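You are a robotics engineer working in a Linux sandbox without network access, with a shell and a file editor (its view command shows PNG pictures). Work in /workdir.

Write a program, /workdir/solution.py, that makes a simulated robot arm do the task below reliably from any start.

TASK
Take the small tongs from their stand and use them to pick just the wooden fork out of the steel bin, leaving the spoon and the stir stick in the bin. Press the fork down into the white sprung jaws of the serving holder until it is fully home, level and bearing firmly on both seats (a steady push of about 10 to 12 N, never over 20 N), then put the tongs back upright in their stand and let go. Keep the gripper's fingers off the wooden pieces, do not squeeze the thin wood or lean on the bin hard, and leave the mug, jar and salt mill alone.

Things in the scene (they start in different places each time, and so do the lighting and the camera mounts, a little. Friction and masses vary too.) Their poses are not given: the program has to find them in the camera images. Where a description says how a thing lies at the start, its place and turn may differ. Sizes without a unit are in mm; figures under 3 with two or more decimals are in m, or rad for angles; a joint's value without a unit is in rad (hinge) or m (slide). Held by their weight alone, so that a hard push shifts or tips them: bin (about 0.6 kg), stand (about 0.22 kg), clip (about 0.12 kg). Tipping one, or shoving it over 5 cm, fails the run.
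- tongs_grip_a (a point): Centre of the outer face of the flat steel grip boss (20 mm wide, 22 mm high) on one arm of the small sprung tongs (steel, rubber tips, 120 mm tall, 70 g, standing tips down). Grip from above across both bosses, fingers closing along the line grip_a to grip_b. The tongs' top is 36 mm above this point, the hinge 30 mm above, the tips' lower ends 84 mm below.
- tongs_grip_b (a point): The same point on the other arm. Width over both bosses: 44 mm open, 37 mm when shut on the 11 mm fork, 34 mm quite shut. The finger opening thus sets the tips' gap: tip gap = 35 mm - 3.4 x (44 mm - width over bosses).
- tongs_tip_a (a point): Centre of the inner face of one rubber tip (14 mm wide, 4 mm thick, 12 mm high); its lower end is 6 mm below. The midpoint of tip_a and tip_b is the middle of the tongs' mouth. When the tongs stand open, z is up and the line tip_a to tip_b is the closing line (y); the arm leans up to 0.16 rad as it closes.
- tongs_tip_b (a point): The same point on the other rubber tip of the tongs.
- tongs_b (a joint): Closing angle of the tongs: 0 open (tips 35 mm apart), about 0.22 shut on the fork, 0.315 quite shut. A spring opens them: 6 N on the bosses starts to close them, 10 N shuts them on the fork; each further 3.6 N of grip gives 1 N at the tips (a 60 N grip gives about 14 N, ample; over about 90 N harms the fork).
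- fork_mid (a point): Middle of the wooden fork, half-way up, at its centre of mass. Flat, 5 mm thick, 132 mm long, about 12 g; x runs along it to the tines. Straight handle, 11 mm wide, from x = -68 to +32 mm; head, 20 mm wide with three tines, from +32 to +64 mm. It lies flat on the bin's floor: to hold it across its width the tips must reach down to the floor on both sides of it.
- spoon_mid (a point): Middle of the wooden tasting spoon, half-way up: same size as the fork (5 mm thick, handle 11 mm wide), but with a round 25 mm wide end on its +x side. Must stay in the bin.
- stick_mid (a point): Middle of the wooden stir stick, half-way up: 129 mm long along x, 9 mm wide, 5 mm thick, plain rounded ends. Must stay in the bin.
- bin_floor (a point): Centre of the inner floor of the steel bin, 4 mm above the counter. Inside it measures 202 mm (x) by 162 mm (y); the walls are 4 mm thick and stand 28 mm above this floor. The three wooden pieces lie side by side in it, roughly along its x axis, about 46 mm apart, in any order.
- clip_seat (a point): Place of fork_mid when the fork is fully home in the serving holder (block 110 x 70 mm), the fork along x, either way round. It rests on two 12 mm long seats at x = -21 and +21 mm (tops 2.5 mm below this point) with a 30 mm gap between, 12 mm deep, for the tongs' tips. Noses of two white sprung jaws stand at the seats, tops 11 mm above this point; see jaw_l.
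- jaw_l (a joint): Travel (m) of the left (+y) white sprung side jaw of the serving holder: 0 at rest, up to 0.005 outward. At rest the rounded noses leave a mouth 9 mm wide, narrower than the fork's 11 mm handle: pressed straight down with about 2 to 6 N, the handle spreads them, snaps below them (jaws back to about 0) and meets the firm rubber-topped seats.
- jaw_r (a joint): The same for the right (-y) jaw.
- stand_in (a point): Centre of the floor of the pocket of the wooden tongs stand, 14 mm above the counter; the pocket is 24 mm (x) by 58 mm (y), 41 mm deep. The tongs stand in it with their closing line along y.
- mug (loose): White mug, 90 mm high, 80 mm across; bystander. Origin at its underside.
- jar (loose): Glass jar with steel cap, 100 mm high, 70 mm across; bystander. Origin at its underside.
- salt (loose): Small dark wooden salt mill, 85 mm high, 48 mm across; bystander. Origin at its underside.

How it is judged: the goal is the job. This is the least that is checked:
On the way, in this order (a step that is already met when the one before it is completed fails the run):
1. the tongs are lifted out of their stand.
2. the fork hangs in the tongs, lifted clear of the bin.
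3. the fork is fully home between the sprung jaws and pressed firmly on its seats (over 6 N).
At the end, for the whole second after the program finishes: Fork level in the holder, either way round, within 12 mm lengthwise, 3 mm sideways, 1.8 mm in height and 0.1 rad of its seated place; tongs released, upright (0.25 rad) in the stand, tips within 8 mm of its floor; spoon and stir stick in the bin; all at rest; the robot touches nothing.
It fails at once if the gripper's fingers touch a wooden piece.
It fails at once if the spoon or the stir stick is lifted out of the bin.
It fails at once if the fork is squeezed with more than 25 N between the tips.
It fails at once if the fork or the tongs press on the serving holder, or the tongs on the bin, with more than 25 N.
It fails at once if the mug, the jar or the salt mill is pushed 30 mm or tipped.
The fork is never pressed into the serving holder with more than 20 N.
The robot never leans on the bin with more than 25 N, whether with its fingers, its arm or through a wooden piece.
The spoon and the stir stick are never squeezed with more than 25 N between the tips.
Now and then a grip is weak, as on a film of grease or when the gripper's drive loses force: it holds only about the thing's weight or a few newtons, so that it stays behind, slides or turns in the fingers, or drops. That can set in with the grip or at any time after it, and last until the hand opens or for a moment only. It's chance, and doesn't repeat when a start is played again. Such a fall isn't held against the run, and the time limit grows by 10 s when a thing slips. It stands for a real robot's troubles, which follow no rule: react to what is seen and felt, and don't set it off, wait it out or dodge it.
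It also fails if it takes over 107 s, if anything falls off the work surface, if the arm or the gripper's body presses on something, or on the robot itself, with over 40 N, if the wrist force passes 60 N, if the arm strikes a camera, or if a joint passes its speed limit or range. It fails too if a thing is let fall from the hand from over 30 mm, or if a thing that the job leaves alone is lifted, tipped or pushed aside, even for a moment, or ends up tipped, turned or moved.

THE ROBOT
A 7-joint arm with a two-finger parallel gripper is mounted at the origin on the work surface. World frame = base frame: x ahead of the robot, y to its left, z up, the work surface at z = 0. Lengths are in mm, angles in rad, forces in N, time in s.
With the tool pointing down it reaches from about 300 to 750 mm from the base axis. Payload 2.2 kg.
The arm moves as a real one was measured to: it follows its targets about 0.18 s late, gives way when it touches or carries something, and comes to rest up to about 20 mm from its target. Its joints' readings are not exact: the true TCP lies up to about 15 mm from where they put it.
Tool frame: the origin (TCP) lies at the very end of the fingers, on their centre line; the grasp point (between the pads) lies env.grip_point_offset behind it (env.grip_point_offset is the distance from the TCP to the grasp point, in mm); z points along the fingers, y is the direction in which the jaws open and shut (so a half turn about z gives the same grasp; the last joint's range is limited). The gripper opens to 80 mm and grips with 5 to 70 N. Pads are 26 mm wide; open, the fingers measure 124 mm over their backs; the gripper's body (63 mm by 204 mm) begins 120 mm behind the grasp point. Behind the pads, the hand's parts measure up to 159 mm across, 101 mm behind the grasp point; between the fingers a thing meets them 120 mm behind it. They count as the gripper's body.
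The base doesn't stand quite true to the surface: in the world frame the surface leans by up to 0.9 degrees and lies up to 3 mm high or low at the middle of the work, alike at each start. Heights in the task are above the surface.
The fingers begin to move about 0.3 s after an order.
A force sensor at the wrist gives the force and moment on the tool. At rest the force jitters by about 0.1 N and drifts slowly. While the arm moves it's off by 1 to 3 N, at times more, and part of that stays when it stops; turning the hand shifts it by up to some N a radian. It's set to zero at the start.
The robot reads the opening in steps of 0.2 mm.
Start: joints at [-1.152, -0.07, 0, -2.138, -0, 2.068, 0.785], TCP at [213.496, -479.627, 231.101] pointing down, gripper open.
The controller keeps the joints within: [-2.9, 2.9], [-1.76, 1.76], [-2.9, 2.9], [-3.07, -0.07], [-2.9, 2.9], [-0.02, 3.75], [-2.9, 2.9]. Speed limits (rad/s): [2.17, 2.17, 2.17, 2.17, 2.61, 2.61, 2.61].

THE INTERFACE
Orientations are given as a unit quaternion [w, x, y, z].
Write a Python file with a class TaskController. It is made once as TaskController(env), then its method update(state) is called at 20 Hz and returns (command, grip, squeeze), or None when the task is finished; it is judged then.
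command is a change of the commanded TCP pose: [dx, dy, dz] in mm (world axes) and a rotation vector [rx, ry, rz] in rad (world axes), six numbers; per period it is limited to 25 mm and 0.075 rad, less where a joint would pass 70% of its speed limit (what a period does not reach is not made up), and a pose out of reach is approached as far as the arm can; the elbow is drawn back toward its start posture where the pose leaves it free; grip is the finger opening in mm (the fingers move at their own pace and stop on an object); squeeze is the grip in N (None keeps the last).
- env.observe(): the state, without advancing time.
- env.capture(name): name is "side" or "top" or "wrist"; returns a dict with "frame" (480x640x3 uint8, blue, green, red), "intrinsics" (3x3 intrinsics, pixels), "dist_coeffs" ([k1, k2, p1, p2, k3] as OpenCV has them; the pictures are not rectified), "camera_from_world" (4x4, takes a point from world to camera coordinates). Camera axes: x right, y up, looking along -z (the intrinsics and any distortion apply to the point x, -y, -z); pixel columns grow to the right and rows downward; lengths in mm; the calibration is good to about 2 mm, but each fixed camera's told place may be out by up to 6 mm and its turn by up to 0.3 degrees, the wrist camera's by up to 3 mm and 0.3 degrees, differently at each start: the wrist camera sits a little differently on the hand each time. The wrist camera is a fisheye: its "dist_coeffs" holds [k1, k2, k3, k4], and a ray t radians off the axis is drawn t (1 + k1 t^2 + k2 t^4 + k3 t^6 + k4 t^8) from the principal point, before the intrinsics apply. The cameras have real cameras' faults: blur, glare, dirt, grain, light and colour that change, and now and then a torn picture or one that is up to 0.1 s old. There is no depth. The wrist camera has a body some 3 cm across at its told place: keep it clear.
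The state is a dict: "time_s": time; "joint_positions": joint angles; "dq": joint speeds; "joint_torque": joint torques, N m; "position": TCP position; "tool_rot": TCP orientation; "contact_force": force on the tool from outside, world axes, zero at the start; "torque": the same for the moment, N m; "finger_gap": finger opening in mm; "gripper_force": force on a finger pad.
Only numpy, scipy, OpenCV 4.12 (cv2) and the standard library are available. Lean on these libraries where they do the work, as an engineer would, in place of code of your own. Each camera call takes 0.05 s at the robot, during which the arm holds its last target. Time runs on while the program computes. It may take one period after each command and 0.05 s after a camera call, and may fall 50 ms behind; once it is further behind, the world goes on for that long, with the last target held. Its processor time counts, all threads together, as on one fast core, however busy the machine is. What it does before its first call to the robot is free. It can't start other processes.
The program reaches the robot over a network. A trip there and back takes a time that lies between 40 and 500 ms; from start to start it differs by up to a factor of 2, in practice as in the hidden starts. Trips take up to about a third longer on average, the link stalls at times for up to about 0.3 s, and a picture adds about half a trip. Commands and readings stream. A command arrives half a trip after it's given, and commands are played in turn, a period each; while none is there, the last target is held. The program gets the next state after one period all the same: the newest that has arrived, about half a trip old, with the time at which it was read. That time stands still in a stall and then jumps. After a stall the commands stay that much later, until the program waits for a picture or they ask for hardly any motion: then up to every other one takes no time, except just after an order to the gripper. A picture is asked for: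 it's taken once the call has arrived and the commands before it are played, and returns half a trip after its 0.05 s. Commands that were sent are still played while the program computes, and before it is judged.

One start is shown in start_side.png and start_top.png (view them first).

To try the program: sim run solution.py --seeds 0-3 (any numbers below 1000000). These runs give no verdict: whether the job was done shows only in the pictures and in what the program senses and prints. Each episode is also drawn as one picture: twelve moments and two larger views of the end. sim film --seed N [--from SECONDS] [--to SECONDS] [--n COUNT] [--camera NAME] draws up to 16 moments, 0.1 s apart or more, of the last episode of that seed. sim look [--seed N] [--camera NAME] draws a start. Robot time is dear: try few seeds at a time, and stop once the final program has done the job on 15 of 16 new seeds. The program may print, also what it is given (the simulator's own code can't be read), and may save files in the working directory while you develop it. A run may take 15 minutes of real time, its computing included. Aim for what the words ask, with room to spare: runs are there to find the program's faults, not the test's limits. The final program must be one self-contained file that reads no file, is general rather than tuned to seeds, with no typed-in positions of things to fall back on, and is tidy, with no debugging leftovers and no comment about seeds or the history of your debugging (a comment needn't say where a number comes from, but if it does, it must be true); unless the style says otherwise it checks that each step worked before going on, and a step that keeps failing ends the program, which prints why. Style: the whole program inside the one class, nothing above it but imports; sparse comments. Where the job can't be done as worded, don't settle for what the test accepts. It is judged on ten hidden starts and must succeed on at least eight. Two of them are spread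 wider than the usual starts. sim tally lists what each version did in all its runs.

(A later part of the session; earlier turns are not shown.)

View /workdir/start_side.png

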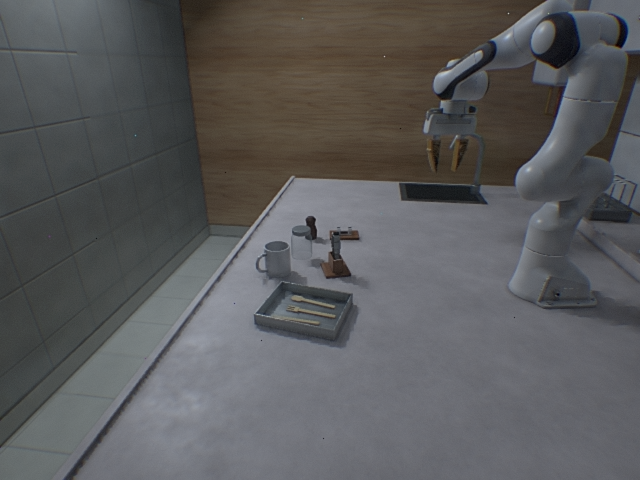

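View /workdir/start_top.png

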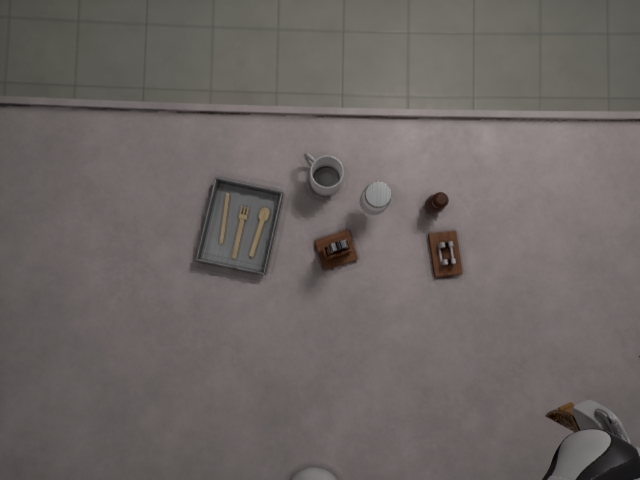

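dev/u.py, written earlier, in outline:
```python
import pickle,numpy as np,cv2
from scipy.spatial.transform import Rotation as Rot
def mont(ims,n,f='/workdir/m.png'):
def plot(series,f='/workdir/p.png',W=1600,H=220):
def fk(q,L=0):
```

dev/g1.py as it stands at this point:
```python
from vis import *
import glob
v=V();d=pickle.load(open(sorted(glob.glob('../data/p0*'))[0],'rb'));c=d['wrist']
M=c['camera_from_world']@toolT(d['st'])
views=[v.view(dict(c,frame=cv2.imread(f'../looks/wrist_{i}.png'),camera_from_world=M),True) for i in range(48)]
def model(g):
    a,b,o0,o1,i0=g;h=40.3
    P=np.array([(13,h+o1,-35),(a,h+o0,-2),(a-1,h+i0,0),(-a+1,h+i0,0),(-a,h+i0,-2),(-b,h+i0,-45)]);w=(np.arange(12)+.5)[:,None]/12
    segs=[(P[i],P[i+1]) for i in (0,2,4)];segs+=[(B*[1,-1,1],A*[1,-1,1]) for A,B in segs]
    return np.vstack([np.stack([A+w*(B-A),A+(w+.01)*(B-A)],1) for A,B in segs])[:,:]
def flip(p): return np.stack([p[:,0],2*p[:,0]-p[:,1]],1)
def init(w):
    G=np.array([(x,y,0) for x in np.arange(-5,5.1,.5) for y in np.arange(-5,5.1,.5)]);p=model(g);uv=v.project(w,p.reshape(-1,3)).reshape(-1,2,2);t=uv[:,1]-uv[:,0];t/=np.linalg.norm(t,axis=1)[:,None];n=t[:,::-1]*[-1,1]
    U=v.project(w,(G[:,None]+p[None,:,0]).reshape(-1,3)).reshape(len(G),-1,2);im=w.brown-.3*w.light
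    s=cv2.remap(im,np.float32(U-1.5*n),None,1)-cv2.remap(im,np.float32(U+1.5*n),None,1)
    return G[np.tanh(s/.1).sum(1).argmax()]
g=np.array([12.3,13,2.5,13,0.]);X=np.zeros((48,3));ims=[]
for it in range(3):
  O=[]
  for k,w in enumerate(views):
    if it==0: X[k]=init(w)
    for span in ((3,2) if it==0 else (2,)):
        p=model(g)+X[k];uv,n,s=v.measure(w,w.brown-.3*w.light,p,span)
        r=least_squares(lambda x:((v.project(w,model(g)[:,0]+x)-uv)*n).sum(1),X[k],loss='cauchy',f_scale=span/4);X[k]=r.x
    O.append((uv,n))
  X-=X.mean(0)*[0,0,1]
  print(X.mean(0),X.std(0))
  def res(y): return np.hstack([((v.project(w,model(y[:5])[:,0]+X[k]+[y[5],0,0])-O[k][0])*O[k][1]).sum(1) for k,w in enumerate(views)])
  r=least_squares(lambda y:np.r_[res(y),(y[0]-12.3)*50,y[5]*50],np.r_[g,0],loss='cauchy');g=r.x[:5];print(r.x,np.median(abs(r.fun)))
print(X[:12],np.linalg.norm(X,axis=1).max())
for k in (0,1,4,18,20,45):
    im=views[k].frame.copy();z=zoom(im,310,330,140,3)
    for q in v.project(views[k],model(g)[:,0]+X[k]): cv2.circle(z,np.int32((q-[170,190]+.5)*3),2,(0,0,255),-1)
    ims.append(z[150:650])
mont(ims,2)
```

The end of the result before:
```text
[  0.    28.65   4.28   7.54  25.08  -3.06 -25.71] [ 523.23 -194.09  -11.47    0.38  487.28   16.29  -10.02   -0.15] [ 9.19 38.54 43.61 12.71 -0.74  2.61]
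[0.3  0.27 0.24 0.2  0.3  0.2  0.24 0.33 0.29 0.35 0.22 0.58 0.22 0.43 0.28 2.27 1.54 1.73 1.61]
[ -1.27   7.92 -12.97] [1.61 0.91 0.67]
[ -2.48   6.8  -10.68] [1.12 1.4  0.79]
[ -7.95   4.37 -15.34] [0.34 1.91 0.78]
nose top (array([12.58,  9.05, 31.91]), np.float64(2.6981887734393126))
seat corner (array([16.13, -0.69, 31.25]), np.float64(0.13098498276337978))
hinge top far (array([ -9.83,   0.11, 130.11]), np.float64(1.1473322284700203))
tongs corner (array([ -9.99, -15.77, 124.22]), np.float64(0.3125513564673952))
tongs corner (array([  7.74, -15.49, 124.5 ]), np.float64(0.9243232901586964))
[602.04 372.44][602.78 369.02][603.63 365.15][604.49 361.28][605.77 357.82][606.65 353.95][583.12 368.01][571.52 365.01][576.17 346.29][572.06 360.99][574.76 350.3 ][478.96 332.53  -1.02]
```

```bash
cd /workdir; cat > solution.py <<'E'
from collections import deque
from itertools import product
from types import SimpleNamespace

import cv2
import numpy as np
from scipy.optimize import least_squares
from scipy.spatial.transform import Rotation


class TaskController:
    """Moves the fork from the bin into the serving holder with the tongs.

    The plan is a generator that runs one step per period and sets a reference pose, which a
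    friction-compensating servo follows. A thing's place is [x, y, z of its underside, yaw].
    """

    class Failure(Exception):
        pass

    DT = 0.05
    UP = np.array([0.0, 0.0, 1.0])

    # Arm: modified DH rows (a, d, alpha), and the impedance and friction it shows.
    DH = [(0, 333, 0), (0, 0, -np.pi / 2), (0, 316, np.pi / 2), (82.5, 0, np.pi / 2),
          (-82.5, 384, -np.pi / 2), (0, 0, np.pi / 2), (88, 0, np.pi / 2)]
    FLANGE, TCP = 107.0, 312.3
    JOINT_STIFFNESS = np.diag([40.0, 30, 50, 25, 35, 25, 10])
    FLANGE_STIFFNESS = np.diag([400.0, 400, 400, 15, 15, 15])
    FRICTION = 0.9 * np.array([0.8, 1.1, 0.7, 1.0, 0.83, 0.53, 0.5])
    LAG = 9  # periods from a reference to its reading

    # Plan views as boxes (x0, x1, y0, y1, colour), painted in order.
    SHAPES = {
        "holder": [(-55, 55, -35, 35, 1), (-28, 28, -16, 16, 0), (-15, 15, -11, 11, 0.7)],
        "stand": [(-40, 40, -45, 45, 1), (-12, 12, -27, 27, 0.2)],
        "fork": [(-68, 32, -5.5, 5.5, 1), (32, 64, -10, 10, 1), (44, 64, 2, 6, 0), (44, 64, -6, -2, 0)],
        "spoon": [(-68, 32, -5.5, 5.5, 1), (32, 64, -7, 7, 1), (36, 60, -12, 12, 1)],
        "stick": [(-68, 64, -4.5, 4.5, 1)],
    }
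    BLOCKS = {"holder": (54.5, 34.5, 9.5), "stand": (39.2, 44.2, 12.5)}  # half length, half width, height
    FORK_OUTLINE = [(-68, -5.5), (32, -5.5), (32, -10), (64, -10), (64, 10), (32, 10), (32, 5.5), (-68, 5.5)]
    SEAT = 22.0
    POCKET_FLOOR, POCKET_RIM = 14.0, 55.0
    BOSS_TO_TIPS = 84.0
    OPEN, HOLD, LET_GO, SHUT = 80.0, 41.0, 39.8, 30.0
    SQUEEZE, PRESS = 60.0, 11.0

    def __init__(self, env):
        self.env = env
        self.plan = self.run()
        self.grip = self.OPEN
        self.state = None
        self.offsets = np.zeros(7)
        self.mount = np.zeros(3)
        self.sightings = []
        self.places = {}
        self.bias = np.zeros(6)
        self.push = 0.0
        self.touching = False
        self.tare = np.zeros(3)
        self.forces = deque(maxlen=6)
        self.tips = np.array([0, 0, self.BOSS_TO_TIPS - env.grip_point_offset])
        self.has_tongs = False

    def update(self, state):
        first = self.state is None
        self.read(state)
        if first:
            self.ref = self.sent = self.pose
            self.trail = deque([self.pose] * (self.LAG + 1), maxlen=self.LAG + 1)
        try:
            next(self.plan)
        except StopIteration:
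            return None
        return self.servo(), self.grip, self.SQUEEZE

    def note(self, *args):
        pass

    # ---- The job ----

    def run(self):
        try:
            yield from self.survey()
            yield from self.take_tongs()
            yield from self.pick_fork()
            yield from self.seat_fork()
            yield from self.return_tongs()
        except self.Failure as reason:
            print("Stopped:", reason)

    def survey(self):
        self.calibrate_mount()
        top = self.picture("top")
        for name in ("holder", "stand", "fork"):
            self.places[name], score = self.search(top, name, [525, 0, 0, 0], (270, 520), 3.0, np.pi)
            self.note("top", name, self.places[name], score)
        for name, heights in (("holder", (170, 75)), ("fork", (170, 80))):
            yield from self.hover(name, heights[0], back=20, speed=350, tolerance=30)
            yield from self.locate(name, 130 if name == "fork" else 50)
            yield from self.hover(name, heights[1], back=30, tolerance=5)
            yield from self.locate(name)
            yield from self.rise(170)

    def take_tongs(self):
        height = self.POCKET_FLOOR + self.BOSS_TO_TIPS - self.env.grip_point_offset
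        yield from self.hover("stand", 185, back=30, tolerance=10)
        yield from self.locate("stand", 50)
        yield from self.hover("stand", 150, tolerance=4)
        yield from self.hover("stand", 100, tolerance=3)
        yield from self.locate("stand")
        yield from self.hover("stand", height, tolerance=1)
        yield from self.locate("stand")
        self.grip = self.HOLD
        yield from self.wait(1.2)
        self.has_tongs = True
        self.picture()
        yield from self.rise(height + 65, 80)
        yield from self.wait(.6)
        self.picture()

    def pick_fork(self):
        yield from self.hover("fork", 125, tolerance=10)
        self.picture()
        yield from self.hover("fork", self.tips[2] + 18, tolerance=2)
        yield from self.locate("fork")
        yield from self.hover("fork", self.tips[2] + 9, tolerance=1)
        yield from self.touch(20)
        self.note("floor", self.pose[0][2] - self.places["fork"][2])
        self.picture()
        self.grip = self.SHUT
        yield from self.bear(1.5, 1.2)
        self.picture()
        yield from self.rise(self.pose[0][2] + 80, 80)
        yield from self.wait(.6)
        self.picture()

    def seat_fork(self):
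        yield from self.hover("holder", 150, tolerance=10)
        self.picture()
        yield from self.hover("holder", self.tips[2] + self.SEAT + 25, tolerance=2)
        yield from self.locate("holder")
        yield from self.hover("holder", self.tips[2] + self.SEAT + 18, tolerance=1)
        yield from self.locate("holder")
        yield from self.touch(20)
        self.note("noses", self.pose[0][2] - self.places["holder"][2])
        self.picture()
        yield from self.bear(self.PRESS, 5)
        self.note("seat", self.pose[0][2] - self.places["holder"][2])
        self.picture()
        yield from self.bear(1, 1.5)
        self.grip = self.LET_GO
        yield from self.wait(.9)
        self.picture()
        yield from self.rise(self.pose[0][2] + 60, 80)
        yield from self.wait(.6)
        self.picture()

    def return_tongs(self):
        yield from self.hover("stand", self.tips[2] + self.POCKET_RIM + 20, tolerance=3)
        yield from self.locate("stand")
        yield from self.hover("stand", self.tips[2] + self.POCKET_RIM + 8, tolerance=1.5)
        yield from self.hover("stand", self.tips[2] + self.POCKET_FLOOR + 8, speed=40, tolerance=1.5)
        yield from self.touch(20)
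        self.note("pocket", self.pose[0][2] - self.places["stand"][2])
        self.picture()
        self.grip = self.OPEN
        yield from self.wait(1.2)
        self.has_tongs = False
        yield from self.rise(170, 120)
        yield from self.wait(.6)
        self.picture()

    # ---- Motion ----

    def kinematics(self, q):
        """The joints' axes and origins; the last axis is the tool's."""
        frame, axes, origins = np.eye(4), [], []
        for (a, d, alpha), angle in zip(self.DH, q):
            ca, sa, c, s = np.cos(alpha), np.sin(alpha), np.cos(angle), np.sin(angle)
            frame = frame @ [[c, -s, 0, a], [s * ca, c * ca, -sa, -d * sa],
                             [s * sa, c * sa, ca, d * ca], [0, 0, 0, 1]]
            axes.append(frame[:3, 2])
            origins.append(frame[:3, 3])
        return np.array(axes), np.array(origins)

    def jacobian(self, q, reach):
        axes, origins = self.kinematics(q)
        return np.vstack([np.cross(axes, origins[-1] + reach * axes[-1] - origins).T, axes.T])

    @staticmethod
    def shifted(pose, twist):
        return pose[0] + twist[:3], Rotation.from_rotvec(twist[3:]) * pose[1]

    @staticmethod
    def between(start, end):
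        return np.r_[end[0] - start[0], (end[1] * start[1].inv()).as_rotvec()]

    def read(self, state):
        self.state = state
        self.J = self.jacobian(state["joint_positions"], self.TCP)
        self.told = np.array(state["position"]), Rotation.from_quat(state["tool_rot"], scalar_first=True)
        self.pose = self.shifted(self.told, self.J @ self.offsets)
        self.forces.append(np.array(state["contact_force"]))
        self.force = np.mean(list(self.forces)[-2:], axis=0) - self.tare

    def servo(self):
        """Leads the soft arm by what its friction, its sag and the wanted push need."""
        self.trail.append(self.ref)
        error = self.between(self.pose, self.trail[0])
        if self.touching:
            error[2] = 0
        travel = self.between(self.trail[0], self.ref)
        error /= 1 + (np.linalg.norm(travel[:3]) / 12) ** 2 + (np.linalg.norm(travel[3:]) / 0.03) ** 2
        limit = np.repeat([4, 0.015], 3)
        self.bias = np.clip(self.bias + 1.3 * self.DT * np.clip(error, -limit, limit), -5 * limit, 5 * limit)

        inverse = np.linalg.pinv(self.J)
        flange = self.jacobian(self.state["joint_positions"], self.FLANGE) * np.repeat([1e-3, 1], 3)[:, None]
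        stiffness = self.JOINT_STIFFNESS + flange.T @ self.FLANGE_STIFFNESS @ flange
        heading = inverse @ (14 * self.between(self.trail[-2], self.ref) + error)
        torque = self.FRICTION * np.clip(heading / 0.006, -1, 1) - 1e-3 * self.push * self.J[2]
        lead = np.linalg.lstsq(stiffness @ inverse, torque, rcond=None)[0]

        step = self.between(self.sent, self.shifted(self.ref, lead + self.bias - self.J @ self.offsets))
        step /= max(1, np.linalg.norm(step[:3]) / 24, np.linalg.norm(step[3:]) / 0.07,
                    np.abs(inverse @ step).max() / 0.06)
        self.sent = self.shifted(self.sent, step)
        return step

    def wait(self, seconds):
        for _ in range(round(seconds / self.DT)):
            yield

    def move(self, goal, speed):
        start, twist = self.ref, self.between(self.ref, goal)
        distance, angle = np.linalg.norm(twist[:3]), np.linalg.norm(twist[3:])
        seconds = max(1.57 * distance / speed, 1.57 * angle, np.sqrt(distance / 200), 0.1)
        for phase in np.linspace(0, np.pi, int(seconds / self.DT) + 2)[1:]:
            self.ref = self.shifted(start, twist * (1 - np.cos(phase)) / 2)
            yield

    def settle(self, tolerance):
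        yield from self.wait(0.4)
        for _ in range(50):
            error = self.between(self.pose, self.ref)
            speed = np.linalg.norm(self.J[:3] @ self.state["dq"])
            if (np.linalg.norm(error[:3] * [1, 1, 0.5]) < tolerance
                    and np.linalg.norm(error[3:]) < 0.01 * tolerance and speed < 6):
                return
            yield

    def hover(self, name, height, back=0.0, speed=250, tolerance=2.0):
        x, y, z, yaw = self.places[name]
        yaw = (yaw + np.pi / 2) % np.pi - np.pi / 2
        turn = Rotation.from_euler("xz", [np.pi, yaw])
        yield from self.move((np.array([x, y, z + height]) - turn.apply([back, 0, 0]), turn), speed)
        yield from self.settle(tolerance)

    def rise(self, z, speed=250):
        if self.touching:
            yield from self.wait(0.05)
            self.touching, self.push = False, 0.0
        yield from self.move((np.r_[self.ref[0][:2], z], self.ref[1]), speed)

    def follow_height(self):
        self.ref = np.r_[self.ref[0][:2], self.pose[0][2]], self.ref[1]

    def touch(self, depth, threshold=1.5):
        self.tare = np.mean(self.forces, axis=0)
        self.touching = True
        for _ in range(round(depth / 0.35)):
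            self.ref = self.ref[0] - 0.35 * self.UP, self.ref[1]
            yield
            if self.force[2] > threshold:
                self.follow_height()
                self.trail.extend([self.ref] * self.LAG)
                self.push = threshold
                return True
        return False

    def bear(self, force, seconds):
        for _ in range(round(seconds / self.DT)):
            self.push += 1.2 * self.DT * np.clip(force - self.force[2], -10, 5)
            yield

    # ---- Vision ----

    def picture(self, camera="wrist"):
        shot = self.env.capture(camera)
        self.read(self.env.observe())
        return self.develop(shot, camera == "wrist")

    def develop(self, shot, on_hand):
        image = cv2.GaussianBlur(shot["frame"], (0, 0), 0.8).astype(np.float32)
        b, g, r = cv2.split(image / np.median(image[:280:8, ::8].reshape(-1, 3), axis=0).clip(1))
        view = SimpleNamespace(
            K=np.array(shot["intrinsics"], float), D=np.array(shot["dist_coeffs"], float), on_hand=on_hand,
            T=np.diag([1.0, -1, -1, 1]) @ shot["camera_from_world"], clear=np.ones(b.shape, np.uint8),
            brown=r - b, yellow=1.4 * g - b - 0.4 * r, light=(b + g + r) / 3)
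        if on_hand:
            seen = self.told[0] + self.told[1].apply(self.mount), self.told[1]
            view.T = view.T @ self.matrix(seen) @ np.linalg.inv(self.matrix(self.pose))
            half = self.state["finger_gap"] / 2
            parts = [[(14, half - 1, 1), (14, half + 3, 1), (14, half + 26, -45), (14, half + 32, -100),
                      (14, half - 1, -100)]]
            if self.has_tongs:
                mouth, end = self.mouth() / 2, self.tips[2]
                parts.append([(8, mouth - 0.5, end), (8, mouth + 5, end), (11, half, -10), (11, half - 8, -10)])
            for part, side in product(parts, (-1, 1)):
                corners = np.vstack([np.multiply(part, [face, side, 1]) for face in (-1, 1)])
                self.cover(view, self.pose[0] + self.pose[1].apply(corners))
        return view

    def mouth(self):
        return 35 - 3.4 * (44 - self.state["finger_gap"])

    @staticmethod
    def matrix(pose):
        return np.block([[pose[1].as_matrix(), pose[0][:, None]], [0, 0, 0, 1]])

    @staticmethod
    def placed(points, place):
        c, s = np.cos(place[3]), np.sin(place[3])
        return points @ np.array([[c, s, 0], [-s, c, 0], [0, 0, 1]]) + place[:3]

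    @staticmethod
    def project(view, points):
        p = points.reshape(1, -1, 3) @ view.T[:3, :3].T + view.T[:3, 3]
        if view.on_hand:
            pixels = cv2.fisheye.distortPoints(p[..., :2] / p[..., 2:], view.K, view.D)
        else:
            pixels = cv2.projectPoints(p, np.zeros(3), np.zeros(3), view.K, view.D)[0]
        return pixels.reshape(*points.shape[:-1], 2)

    @staticmethod
    def sample(image, pixels):
        return cv2.remap(image, pixels.astype(np.float32), None, cv2.INTER_LINEAR)

    def cover(self, view, points):
        hull = cv2.convexHull(self.project(view, points).round().astype(np.int32))
        cv2.fillConvexPoly(view.clear, hull, 0)
        cv2.polylines(view.clear, [hull], True, 0, 5)

    @staticmethod
    def edge_points(segments, spacing):
        """Pairs (point, point just ahead) along the segments, with the thing on their left."""
        pairs = []
        for a, b in np.array(segments, float):
            length = np.linalg.norm(b - a)
            along = np.linspace(1.5, length - 1.5, max(2, int(length / spacing)))[:, None, None] + [[0], [0.1]]
            pairs.append(a + along * (b - a) / length)
        return np.vstack(pairs)

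    def normals(self, view, pairs):
        pixels = self.project(view, pairs)
        ahead = pixels[..., 1, :] - pixels[..., 0, :]
        return pixels[..., 0, :], ahead[..., ::-1] * [-1, 1] / np.linalg.norm(ahead, axis=-1, keepdims=True)

    def best_start(self, view, image, model, starts):
        """The start whose edges show the most contrast."""
        pixels, out = self.normals(view, np.array([model(x) for x in starts]))
        contrast = self.sample(image, pixels - 1.5 * out) - self.sample(image, pixels + 1.5 * out)
        return starts[(np.tanh(contrast / 0.1) * self.sample(view.clear, pixels)).sum(axis=1).argmax()]

    def fit(self, view, image, model, start, prior, spread, spans):
        """Fits model(x)'s edges to the image; returns x and the share of visible edge that agrees."""
        x = np.array(start, float)
        for span in spans:
            pixels, out = self.normals(view, model(x))
            steps = np.arange(-span - 1, span + 1.1, 0.5)
            grid = pixels[:, None] + steps[:, None] * out[:, None]
            along = out[:, None, ::-1] * [1, -1]
            profile = np.mean([self.sample(image, grid + k * along) for k in (-2, 0, 2)], axis=0)
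            drop = profile[:, :-4] - profile[:, 4:]
            peak = drop.argmax(axis=1).clip(1, drop.shape[1] - 2)
            a, b, c = (drop[np.arange(len(drop)), peak + k] for k in (-1, 0, 1))
            shift = steps[peak + 2] + 0.5 * np.clip((a - c) / np.minimum(2 * (a - 2 * b + c), -1e-9), -1, 1)
            visible = self.sample(view.clear, pixels[None])[0] > 0
            if visible.sum() < 12:
                return x, 0.0
            use = visible & (b > max(0.3 * np.median(b[visible]), 0.01))
            found = pixels + shift[:, None] * out

            def residuals(x):
                misfit = ((self.project(view, model(x)[use, 0]) - found[use]) * out[use]).sum(axis=1)
                return misfit

            if use.sum() < 8:
                return x, 0.0
            x = least_squares(lambda x: np.r_[np.arcsinh(residuals(x) * 3 / span) * span / 3, (x - prior) / spread], x,
                              x_scale=spread, xtol=1e-4, ftol=1e-3, max_nfev=8).x
        self.note("fit", view, model(x)[use, 0])
        return x, np.sum(np.abs(residuals(x)) < 1) / visible.sum()

    def calibrate_mount(self):
        """Finds the wrist camera's shift on the hand from the outline of the open fingers."""
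        view = self.picture()
        view.clear[:] = 1
        half = self.state["finger_gap"] / 2 - 0.4
        right = np.array([[(13, half + 17, -35), (13, half + 0.4, -2)], [(12, half, 0), (-12, half, 0)],
                          [(-13, half, -2), (-13.2, half, -45)]])
        edges = self.edge_points(np.vstack([right, right[:, ::-1] * [1, -1, 1]]), 2.5)
        turn, image = self.pose[1].as_matrix(), view.brown - 0.3 * view.light

        def model(shift):
            return (edges + shift) @ turn.T + self.pose[0]

        starts = np.array(list(product(np.arange(-4, 4.1, 0.5), np.arange(-5, 4.1, 0.5), [0])))
        shift, share = self.fit(view, image, model, self.best_start(view, image, model, starts),
                                np.zeros(3), np.array([2, 2, 0.3]), (3, 2))
        self.note("mount", shift, share)
        if share > 0.4:
            self.mount = shift

    def overhead(self, view, image, centre, reach, pitch):
        """The image as a map of a level plane: x along the columns, y along the rows."""
        xs, ys = (centre[k] + np.arange(-reach[k], reach[k], pitch) for k in (0, 1))
        pixels = self.project(view, np.dstack([*np.meshgrid(xs, ys), np.full((len(ys), len(xs)), centre[2])]))
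        return self.sample(image * view.clear, pixels), xs, ys

    def template(self, name, yaw, pitch, radius):
        span = np.arange(-radius, radius + 1) * pitch
        u, v = np.meshgrid(span, span)
        x, y = np.cos(yaw) * u + np.sin(yaw) * v, np.cos(yaw) * v - np.sin(yaw) * u
        paint, mask = np.zeros(u.shape), np.zeros(u.shape, bool)
        for x0, x1, y0, y1, colour in self.SHAPES[name]:
            inside = np.minimum(np.minimum(x - x0, x1 - x), np.minimum(y - y0, y1 - y))
            paint += np.clip(inside / pitch + 0.5, 0, 1) * (colour - paint)
            mask |= inside > -9
        return paint.astype(np.float32), mask.astype(np.float32)

    def search(self, view, name, guess, reach, pitch, swing):
        """Template search about a guess; returns the best place and its correlation."""
        radius = int(78 / pitch)
        image = view.yellow if name == "fork" else view.brown
        centre = np.array(guess[:3]) + (5 if name == "fork" else 10) * self.UP
        plane, xs, ys = self.overhead(view, image, centre, np.add(reach, radius * pitch), pitch)
        yaws = guess[3] + 0.09 * np.arange(-int(swing / 0.09), int(swing / 0.09) + 1)
        if name != "fork":
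            yaws = yaws[np.abs(yaws - guess[3]) < np.pi / 2 + 0.05]
        elif swing < np.pi / 2:
            yaws = np.r_[yaws, yaws + np.pi]
        best = None, -1.0
        for yaw in yaws:
            paint, mask = self.template(name, yaw, pitch, radius)
            kernel, area = mask * (paint - paint[mask > 0].mean()), mask.sum()
            match, total, power = (cv2.matchTemplate(a, b, cv2.TM_CCORR)
                                   for a, b in ((plane, kernel), (plane, mask), (plane * plane, mask)))
            scores = match / np.sqrt(np.maximum(power - total ** 2 / area, 0) + 1e-4 * area) / np.linalg.norm(kernel)
            _, score, _, (i, j) = cv2.minMaxLoc(scores)
            if score > best[1]:
                best = np.array([xs[i + radius], ys[j + radius], guess[2], yaw]), score
        return best

    def outline(self, view, name, place):
        """Silhouette edges: a side turned to the camera ends at its foot, any other at its top."""
        eye = np.linalg.inv(view.T)[:3, 3] - place[:3]
        eye = self.placed(eye, np.array([0, 0, 0, -place[3]]))[:2]
        if name == "fork":
            corners, foot, top = np.array(self.FORK_OUTLINE), 0.5, 5.0
        else:
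            a, b, top = self.BLOCKS[name]
            corners, foot = np.array([(a, -b), (a, b), (-a, b), (-a, -b)]), 2.0
        segments = []
        for p, q in zip(corners, np.roll(corners, -1, axis=0)):
            z = foot if (eye - p) @ [q[1] - p[1], p[0] - q[0]] > 0 else top
            segments.append([(*p, z), (*q, z)])
        return self.edge_points(segments, 3.0)

    def refine(self, view, name, guess):
        edges = self.outline(view, name, guess)
        if name == "stand":
            column = [(0, 0, 0)] + list(product((-17, 17), (-34, 34), [self.POCKET_RIM]))
            if not self.has_tongs:
                column += list(product((-12, 12), (-24, 24), [135]))
            self.cover(view, self.placed(np.array(column, float), guess))
        image = view.yellow if name == "fork" else view.brown
        return self.fit(view, image, lambda x: self.placed(edges, x), guess, guess,
                        np.array([10, 10, 4, 0.2]), (8, 4, 2))

    def locate(self, name, reach=0):
        for _ in range(3):
            view = self.picture()
            guess = self.places[name]
            if reach:
                guess, score = self.search(view, name, guess, (reach, reach), 2.0, 0.3)
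                self.note("search", name, guess, score)
            place, share = self.refine(view, name, guess)
            self.note("locate", name, place, share, place - self.places[name])
            if share > 0.5:
                self.record(name, view, place)
                return
            yield
        raise self.Failure(f"cannot make out the {name}")

    def record(self, name, view, place):
        """Adds a sighting, and solves anew for the joints' offsets from all sightings."""
        axes, origins = self.kinematics(self.state["joint_positions"])
        lever = np.cross(axes, place[:3] - origins).T
        ray = place[:3] - np.linalg.inv(view.T)[:3, 3]
        ray /= np.linalg.norm(ray)
        weight = np.eye(3) / 0.5 - np.outer(ray, ray) * (1 / 0.5 - 1 / 3.0)
        self.sightings.append((name, place[:3] - lever @ self.offsets, lever, weight))
        names = sorted({sighting[0] for sighting in self.sightings})
        size = 7 + 3 * len(names)
        rows, values = [np.eye(7, size) / 0.012, np.eye(size)[9::3] / 6], [np.zeros(7 + len(names))]
        for seen, point, arm, trust in self.sightings:
            row = np.eye(3, size, 7 + 3 * names.index(seen))
            row[:, :7] = -arm
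            rows.append(trust @ row)
            values.append(trust @ point)
        solution = np.linalg.lstsq(np.vstack(rows), np.hstack(values), rcond=None)[0]
        change, self.offsets = solution[:7] - self.offsets, solution[:7]
        twist = self.J @ change
        self.pose, self.ref = self.shifted(self.pose, twist), self.shifted(self.ref, twist)
        self.trail.extend([self.shifted(pose, twist) for pose in self.trail])
        for seen, point in zip(names, solution[7:].reshape(-1, 3)):
            self.places[seen][:3] = point
        self.places[name][:2] = (place[:3] + lever @ change - ray * ((place[:3] + lever @ change)[2] - self.places[name][2]) / ray[2])[:2]
        self.places[name][3] = place[3] + twist[5]
        self.note("offsets", self.offsets * 1000, self.places[name])
E
cat > dev/hook.py <<'E'

import pickle as _pk, time as _tm
_Base=TaskController
class TaskController(_Base):
    def __init__(s,env):
        s._log=[];s._pics=[];s._notes=[];np.set_printoptions(precision=2,suppress=True,linewidth=170)
        super().__init__(env)
    def note(s,*a):
        if a[0]=='fit':
            if s._pics: s._pics[-1].setdefault('fits',[]).append(s.project(a[1],a[2]))
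            return
        line='%5.1f #%d '%(s.state['time_s'],len(s._pics)-1)+' '.join('%.2f'%x if isinstance(x,(float,np.floating)) else str(x) for x in a);s._notes.append(line)
    def develop(s,shot,on_hand):
        s._pics.append(dict(shot,st=s.state,on_hand=on_hand,offsets=s.offsets.copy(),mount=s.mount.copy(),places={k:np.array(v) for k,v in s.places.items()},has_tongs=s.has_tongs,tips=np.array(s.tips),extra={k:getattr(s,k) for k in ('tongs','carried') if hasattr(s,k)}))
        return super().develop(shot,on_hand)
    def update(s,st):
        try: r=super().update(st)
        except Exception:
            import traceback;s._notes.append(traceback.format_exc());print(traceback.format_exc());r=None
        s._log.append((st,s.pose[0],s.ref[0],s.between(s.pose,s.trail[0]),s.force,s.push,s.grip,s.bias))
        if r is None or len(s._log)%100==0:
            if not hasattr(s,'_f'): s._f='data/%s_%06d.pkl'%(TAG,int(abs(s._pics[1]['camera_from_world'][2,3])*1000)%1000000)
            if r is None: print(s._f)
            _pk.dump((s._log,s._pics,s._notes),open(s._f,'wb'))
        return r
E
cat > dev/go.sh <<'E'
#!/bin/bash
# go.sh tag seeds [extra]
cd /workdir; (cat solution.py; echo "TAG='$1'"; cat dev/hook.py $3) > dev/run.py; sim run dev/run.py --seeds $2
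E
chmod +x dev/go.sh
cat > dev/off.py <<'E'
from u import *
import sys,glob,time
sys.path.insert(0,'/workdir')
from solution import TaskController
from types import SimpleNamespace
class T(TaskController):
    def __init__(s): super().__init__(SimpleNamespace(grip_point_offset=18.9));s.fits=[];s.quiet=False
    def note(s,*a):
        if a[0]=='fit': s.fits.append(s.project(a[1],a[2]))
        elif not s.quiet: print(*a)
    def load(s,c):
        s.offsets=c['offsets'].copy();s.mount=c['mount'];s.has_tongs=c['has_tongs'];s.tips=c['tips'];s.places={k:v.copy() for k,v in c['places'].items()};s.read(c['st']);s.fits=[]
        for k,v in c.get('extra',{}).items(): setattr(s,k,v)
        return s.develop(c,c['on_hand'])
E
cd dev; cat > t1.py <<'E'
from off import *
d=pickle.load(open(sorted(glob.glob('../data/p0*'))[0],'rb'));s=T();ims=[]
for i in range(48):
    c=dict(d['top'],frame=cv2.imread(f'../looks/top_{i}.png'));v=s.develop(c,False);im=c['frame'].copy();o=[];t=time.process_time()
    for n,col in (('holder',(0,0,255)),('stand',(0,255,0)),('fork',(255,0,0))):
        p,sc=s.search(v,n,[525,0,0,0],(270,520),3.,np.pi);o+=[*p[[0,1,3]],sc]
        for q in s.project(v,s.placed(s.outline(v,n,p)[:,0],p)): im[int(q[1]+.5),int(q[0]+.5)]=col
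    print(i,np.array(o),round(time.process_time()-t,2));ims.append(im[170:370,130:510])
mont(ims,5)
E
python3 t1.py
```

View /workdir/m.png

```text
0 [ 453.   -109.      0.18    0.9   456.     38.     -0.36    0.87  534.    308.     -0.36    0.83] 0.96
1 [ 522.   -187.      0.36    0.89  486.     23.     -0.18    0.89  543.    356.      0.27    0.87] 0.86
2 [ 531.   -274.     -0.27    0.86  501.    -70.     -0.09    0.9   513.    161.     -0.36    0.84] 0.86
3 [ 645.   -337.     -0.36    0.87  639.   -121.     -0.36    0.77  651.     38.      0.      0.86] 0.87
4 [ 438.   -301.     -0.09    0.89  456.   -121.      0.18    0.87  501.    179.     -0.27    0.86] 0.93
5 [ 567.   -253.      0.27    0.86  525.    -19.      0.09    0.87  570.    233.     -0.18    0.83] 0.94
6 [ 576.   -286.     -0.27    0.87  540.    -25.      0.09    0.88  618.    173.      0.09    0.84] 0.85
7 [ 570.   -325.      0.      0.87  576.   -130.     -0.27    0.79  621.     74.      2.88    0.86] 0.9
8 [ 498.   -196.      0.09    0.9   522.     20.      0.27    0.88  558.    329.     -2.97    0.84] 0.93
9 [ 606.   -280.      0.36    0.87  582.   -106.     -0.18    0.77  624.     80.     -2.88    0.8 ] 0.91
10 [ 498.   -247.      0.18    0.9   468.    -31.      0.27    0.89  561.    164.     -0.09    0.86] 0.86
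11 [ 576.   -271.     -0.27    0.86  582.   -274.      1.26    0.53  600.     92.     -0.36    0.8 ] 0.93
12 [ 627.   -217.     -0.09    0.9   615.    -40.      0.09    0.83  618.    293.     -0.27    0.87] 0.89
13 [ 480.   -301.     -0.27    0.89  525.   -106.      0.18    0.89  561.    203.     -0.18    0.66] 0.81
14 [ 519.   -184.     -0.36    0.9   576.    -25.      0.27    0.84  600.    212.      0.27    0.86] 0.88
15 [ 528.   -277.      0.27    0.91  522.    -55.      0.36    0.9   570.    182.     -0.27    0.87] 0.91
16 [ 510.   -184.      0.18    0.9   480.     -7.      0.36    0.9   564.    275.      0.      0.82] 0.93
17 [ 501.   -319.     -0.09    0.65  477.   -142.     -0.27    0.82  522.     53.     -0.09    0.87] 0.84
18 [ 564.   -319.      0.09    0.88  591.    -97.     -0.18    0.81  615.    104.     -0.18    0.87] 0.79
19 [ 573.   -250.     -0.09    0.89  552.    -37.     -0.27    0.88  600.    269.     -0.27    0.87] 0.88
20 [ 555.   -190.      0.36    0.88  501.      2.      0.      0.83  573.    284.      0.09    0.83] 0.96
21 [ 516.   -127.     -0.09    0.91  486.     77.     -0.09    0.87  582.    242.     -0.36    0.87] 0.89
22 [ 504.   -205.      0.09    0.7   453.     20.     -0.18    0.73  486.    206.      0.18    0.89] 0.92
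23 [ 381.   -250.      0.09    0.87  426.    -67.     -0.36    0.88  447.    134.     -0.27    0.85] 0.87
24 [ 468.   -121.      0.      0.9   426.     53.      0.09    0.89  471.    329.     -3.06    0.87] 0.91
25 [ 645.   -280.     -0.09    0.89  642.   -100.      0.      0.73  624.    107.      0.      0.85] 0.86
26 [ 483.   -220.     -0.18    0.88  444.     29.      0.27    0.86  528.    176.      0.09    0.83] 0.9
27 [ 573.   -367.      0.36    0.88  540.   -112.      0.09    0.87  639.    134.     -0.18    0.87] 0.91
28 [ 528.   -142.      0.45    0.91  525.     47.     -0.09    0.89  576.    290.     -0.18    0.85] 0.91
29 [ 558.   -166.     -0.18    0.91  492.     56.     -0.09    0.9   522.    269.      2.97    0.84] 0.94
30 [ 489.   -247.     -0.18    0.89  525.    -79.     -0.18    0.9   540.    203.      0.      0.89] 0.93
31 [ 489.   -364.      0.18    0.85  423.   -106.      0.      0.91  537.     35.     -0.09    0.81] 0.84
32 [ 597.   -361.     -0.27    0.86  519.   -151.      0.09    0.9   585.    119.     -0.09    0.85] 0.86
33 [ 546.   -241.      0.27    0.89  564.    -16.     -0.27    0.88  621.    275.     -0.09    0.83] 0.9
34 [ 543.   -394.      0.09    0.88  483.   -154.     -0.27    0.87  522.    116.      0.18    0.82] 0.93
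35 [ 588.   -286.     -0.18    0.89  600.   -118.      0.18    0.82  597.    152.      0.36    0.84] 0.88
36 [ 519.   -307.     -0.27    0.89  525.   -112.      0.27    0.84  558.     89.      0.      0.83] 0.85
37 [ 459.   -190.      0.27    0.87  498.      5.      0.      0.92  522.    233.     -3.06    0.83] 0.88
38 [ 579.   -328.     -0.09    0.88  555.   -148.      0.      0.84  621.    128.      0.09    0.86] 0.85
39 [ 585.   -292.     -0.27    0.89  591.    -91.      0.27    0.56  612.    179.     -0.09    0.79] 0.85
40 [ 483.   -364.      0.09    0.85  495.   -130.     -0.27    0.84  540.    107.     -0.27    0.85] 1.01
41 [ 495.   -100.     -0.27    0.9   474.     44.      0.09    0.87  522.    275.      0.27    0.87] 0.95
42 [ 552.   -253.     -0.27    0.88  534.    -31.      0.18    0.85  615.    221.      0.18    0.86] 0.87
43 [ 498.   -193.     -0.27    0.89  561.     68.      0.      0.82  576.    293.      0.18    0.86] 0.89
44 [ 564.   -268.      0.18    0.87  603.   -103.     -0.18    0.82  627.     80.      0.27    0.84] 0.87
45 [ 519.   -289.     -0.27    0.9   543.    -67.     -0.27    0.9   555.    212.      0.27    0.84] 0.91
46 [ 519.   -289.     -0.36    0.89  471.    -97.     -0.18    0.87  582.    161.      0.18    0.86] 0.83
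47 [ 543.   -298.      0.18    0.87  507.   -112.      0.09    0.88  573.    164.     -0.09    0.83] 0.8
```

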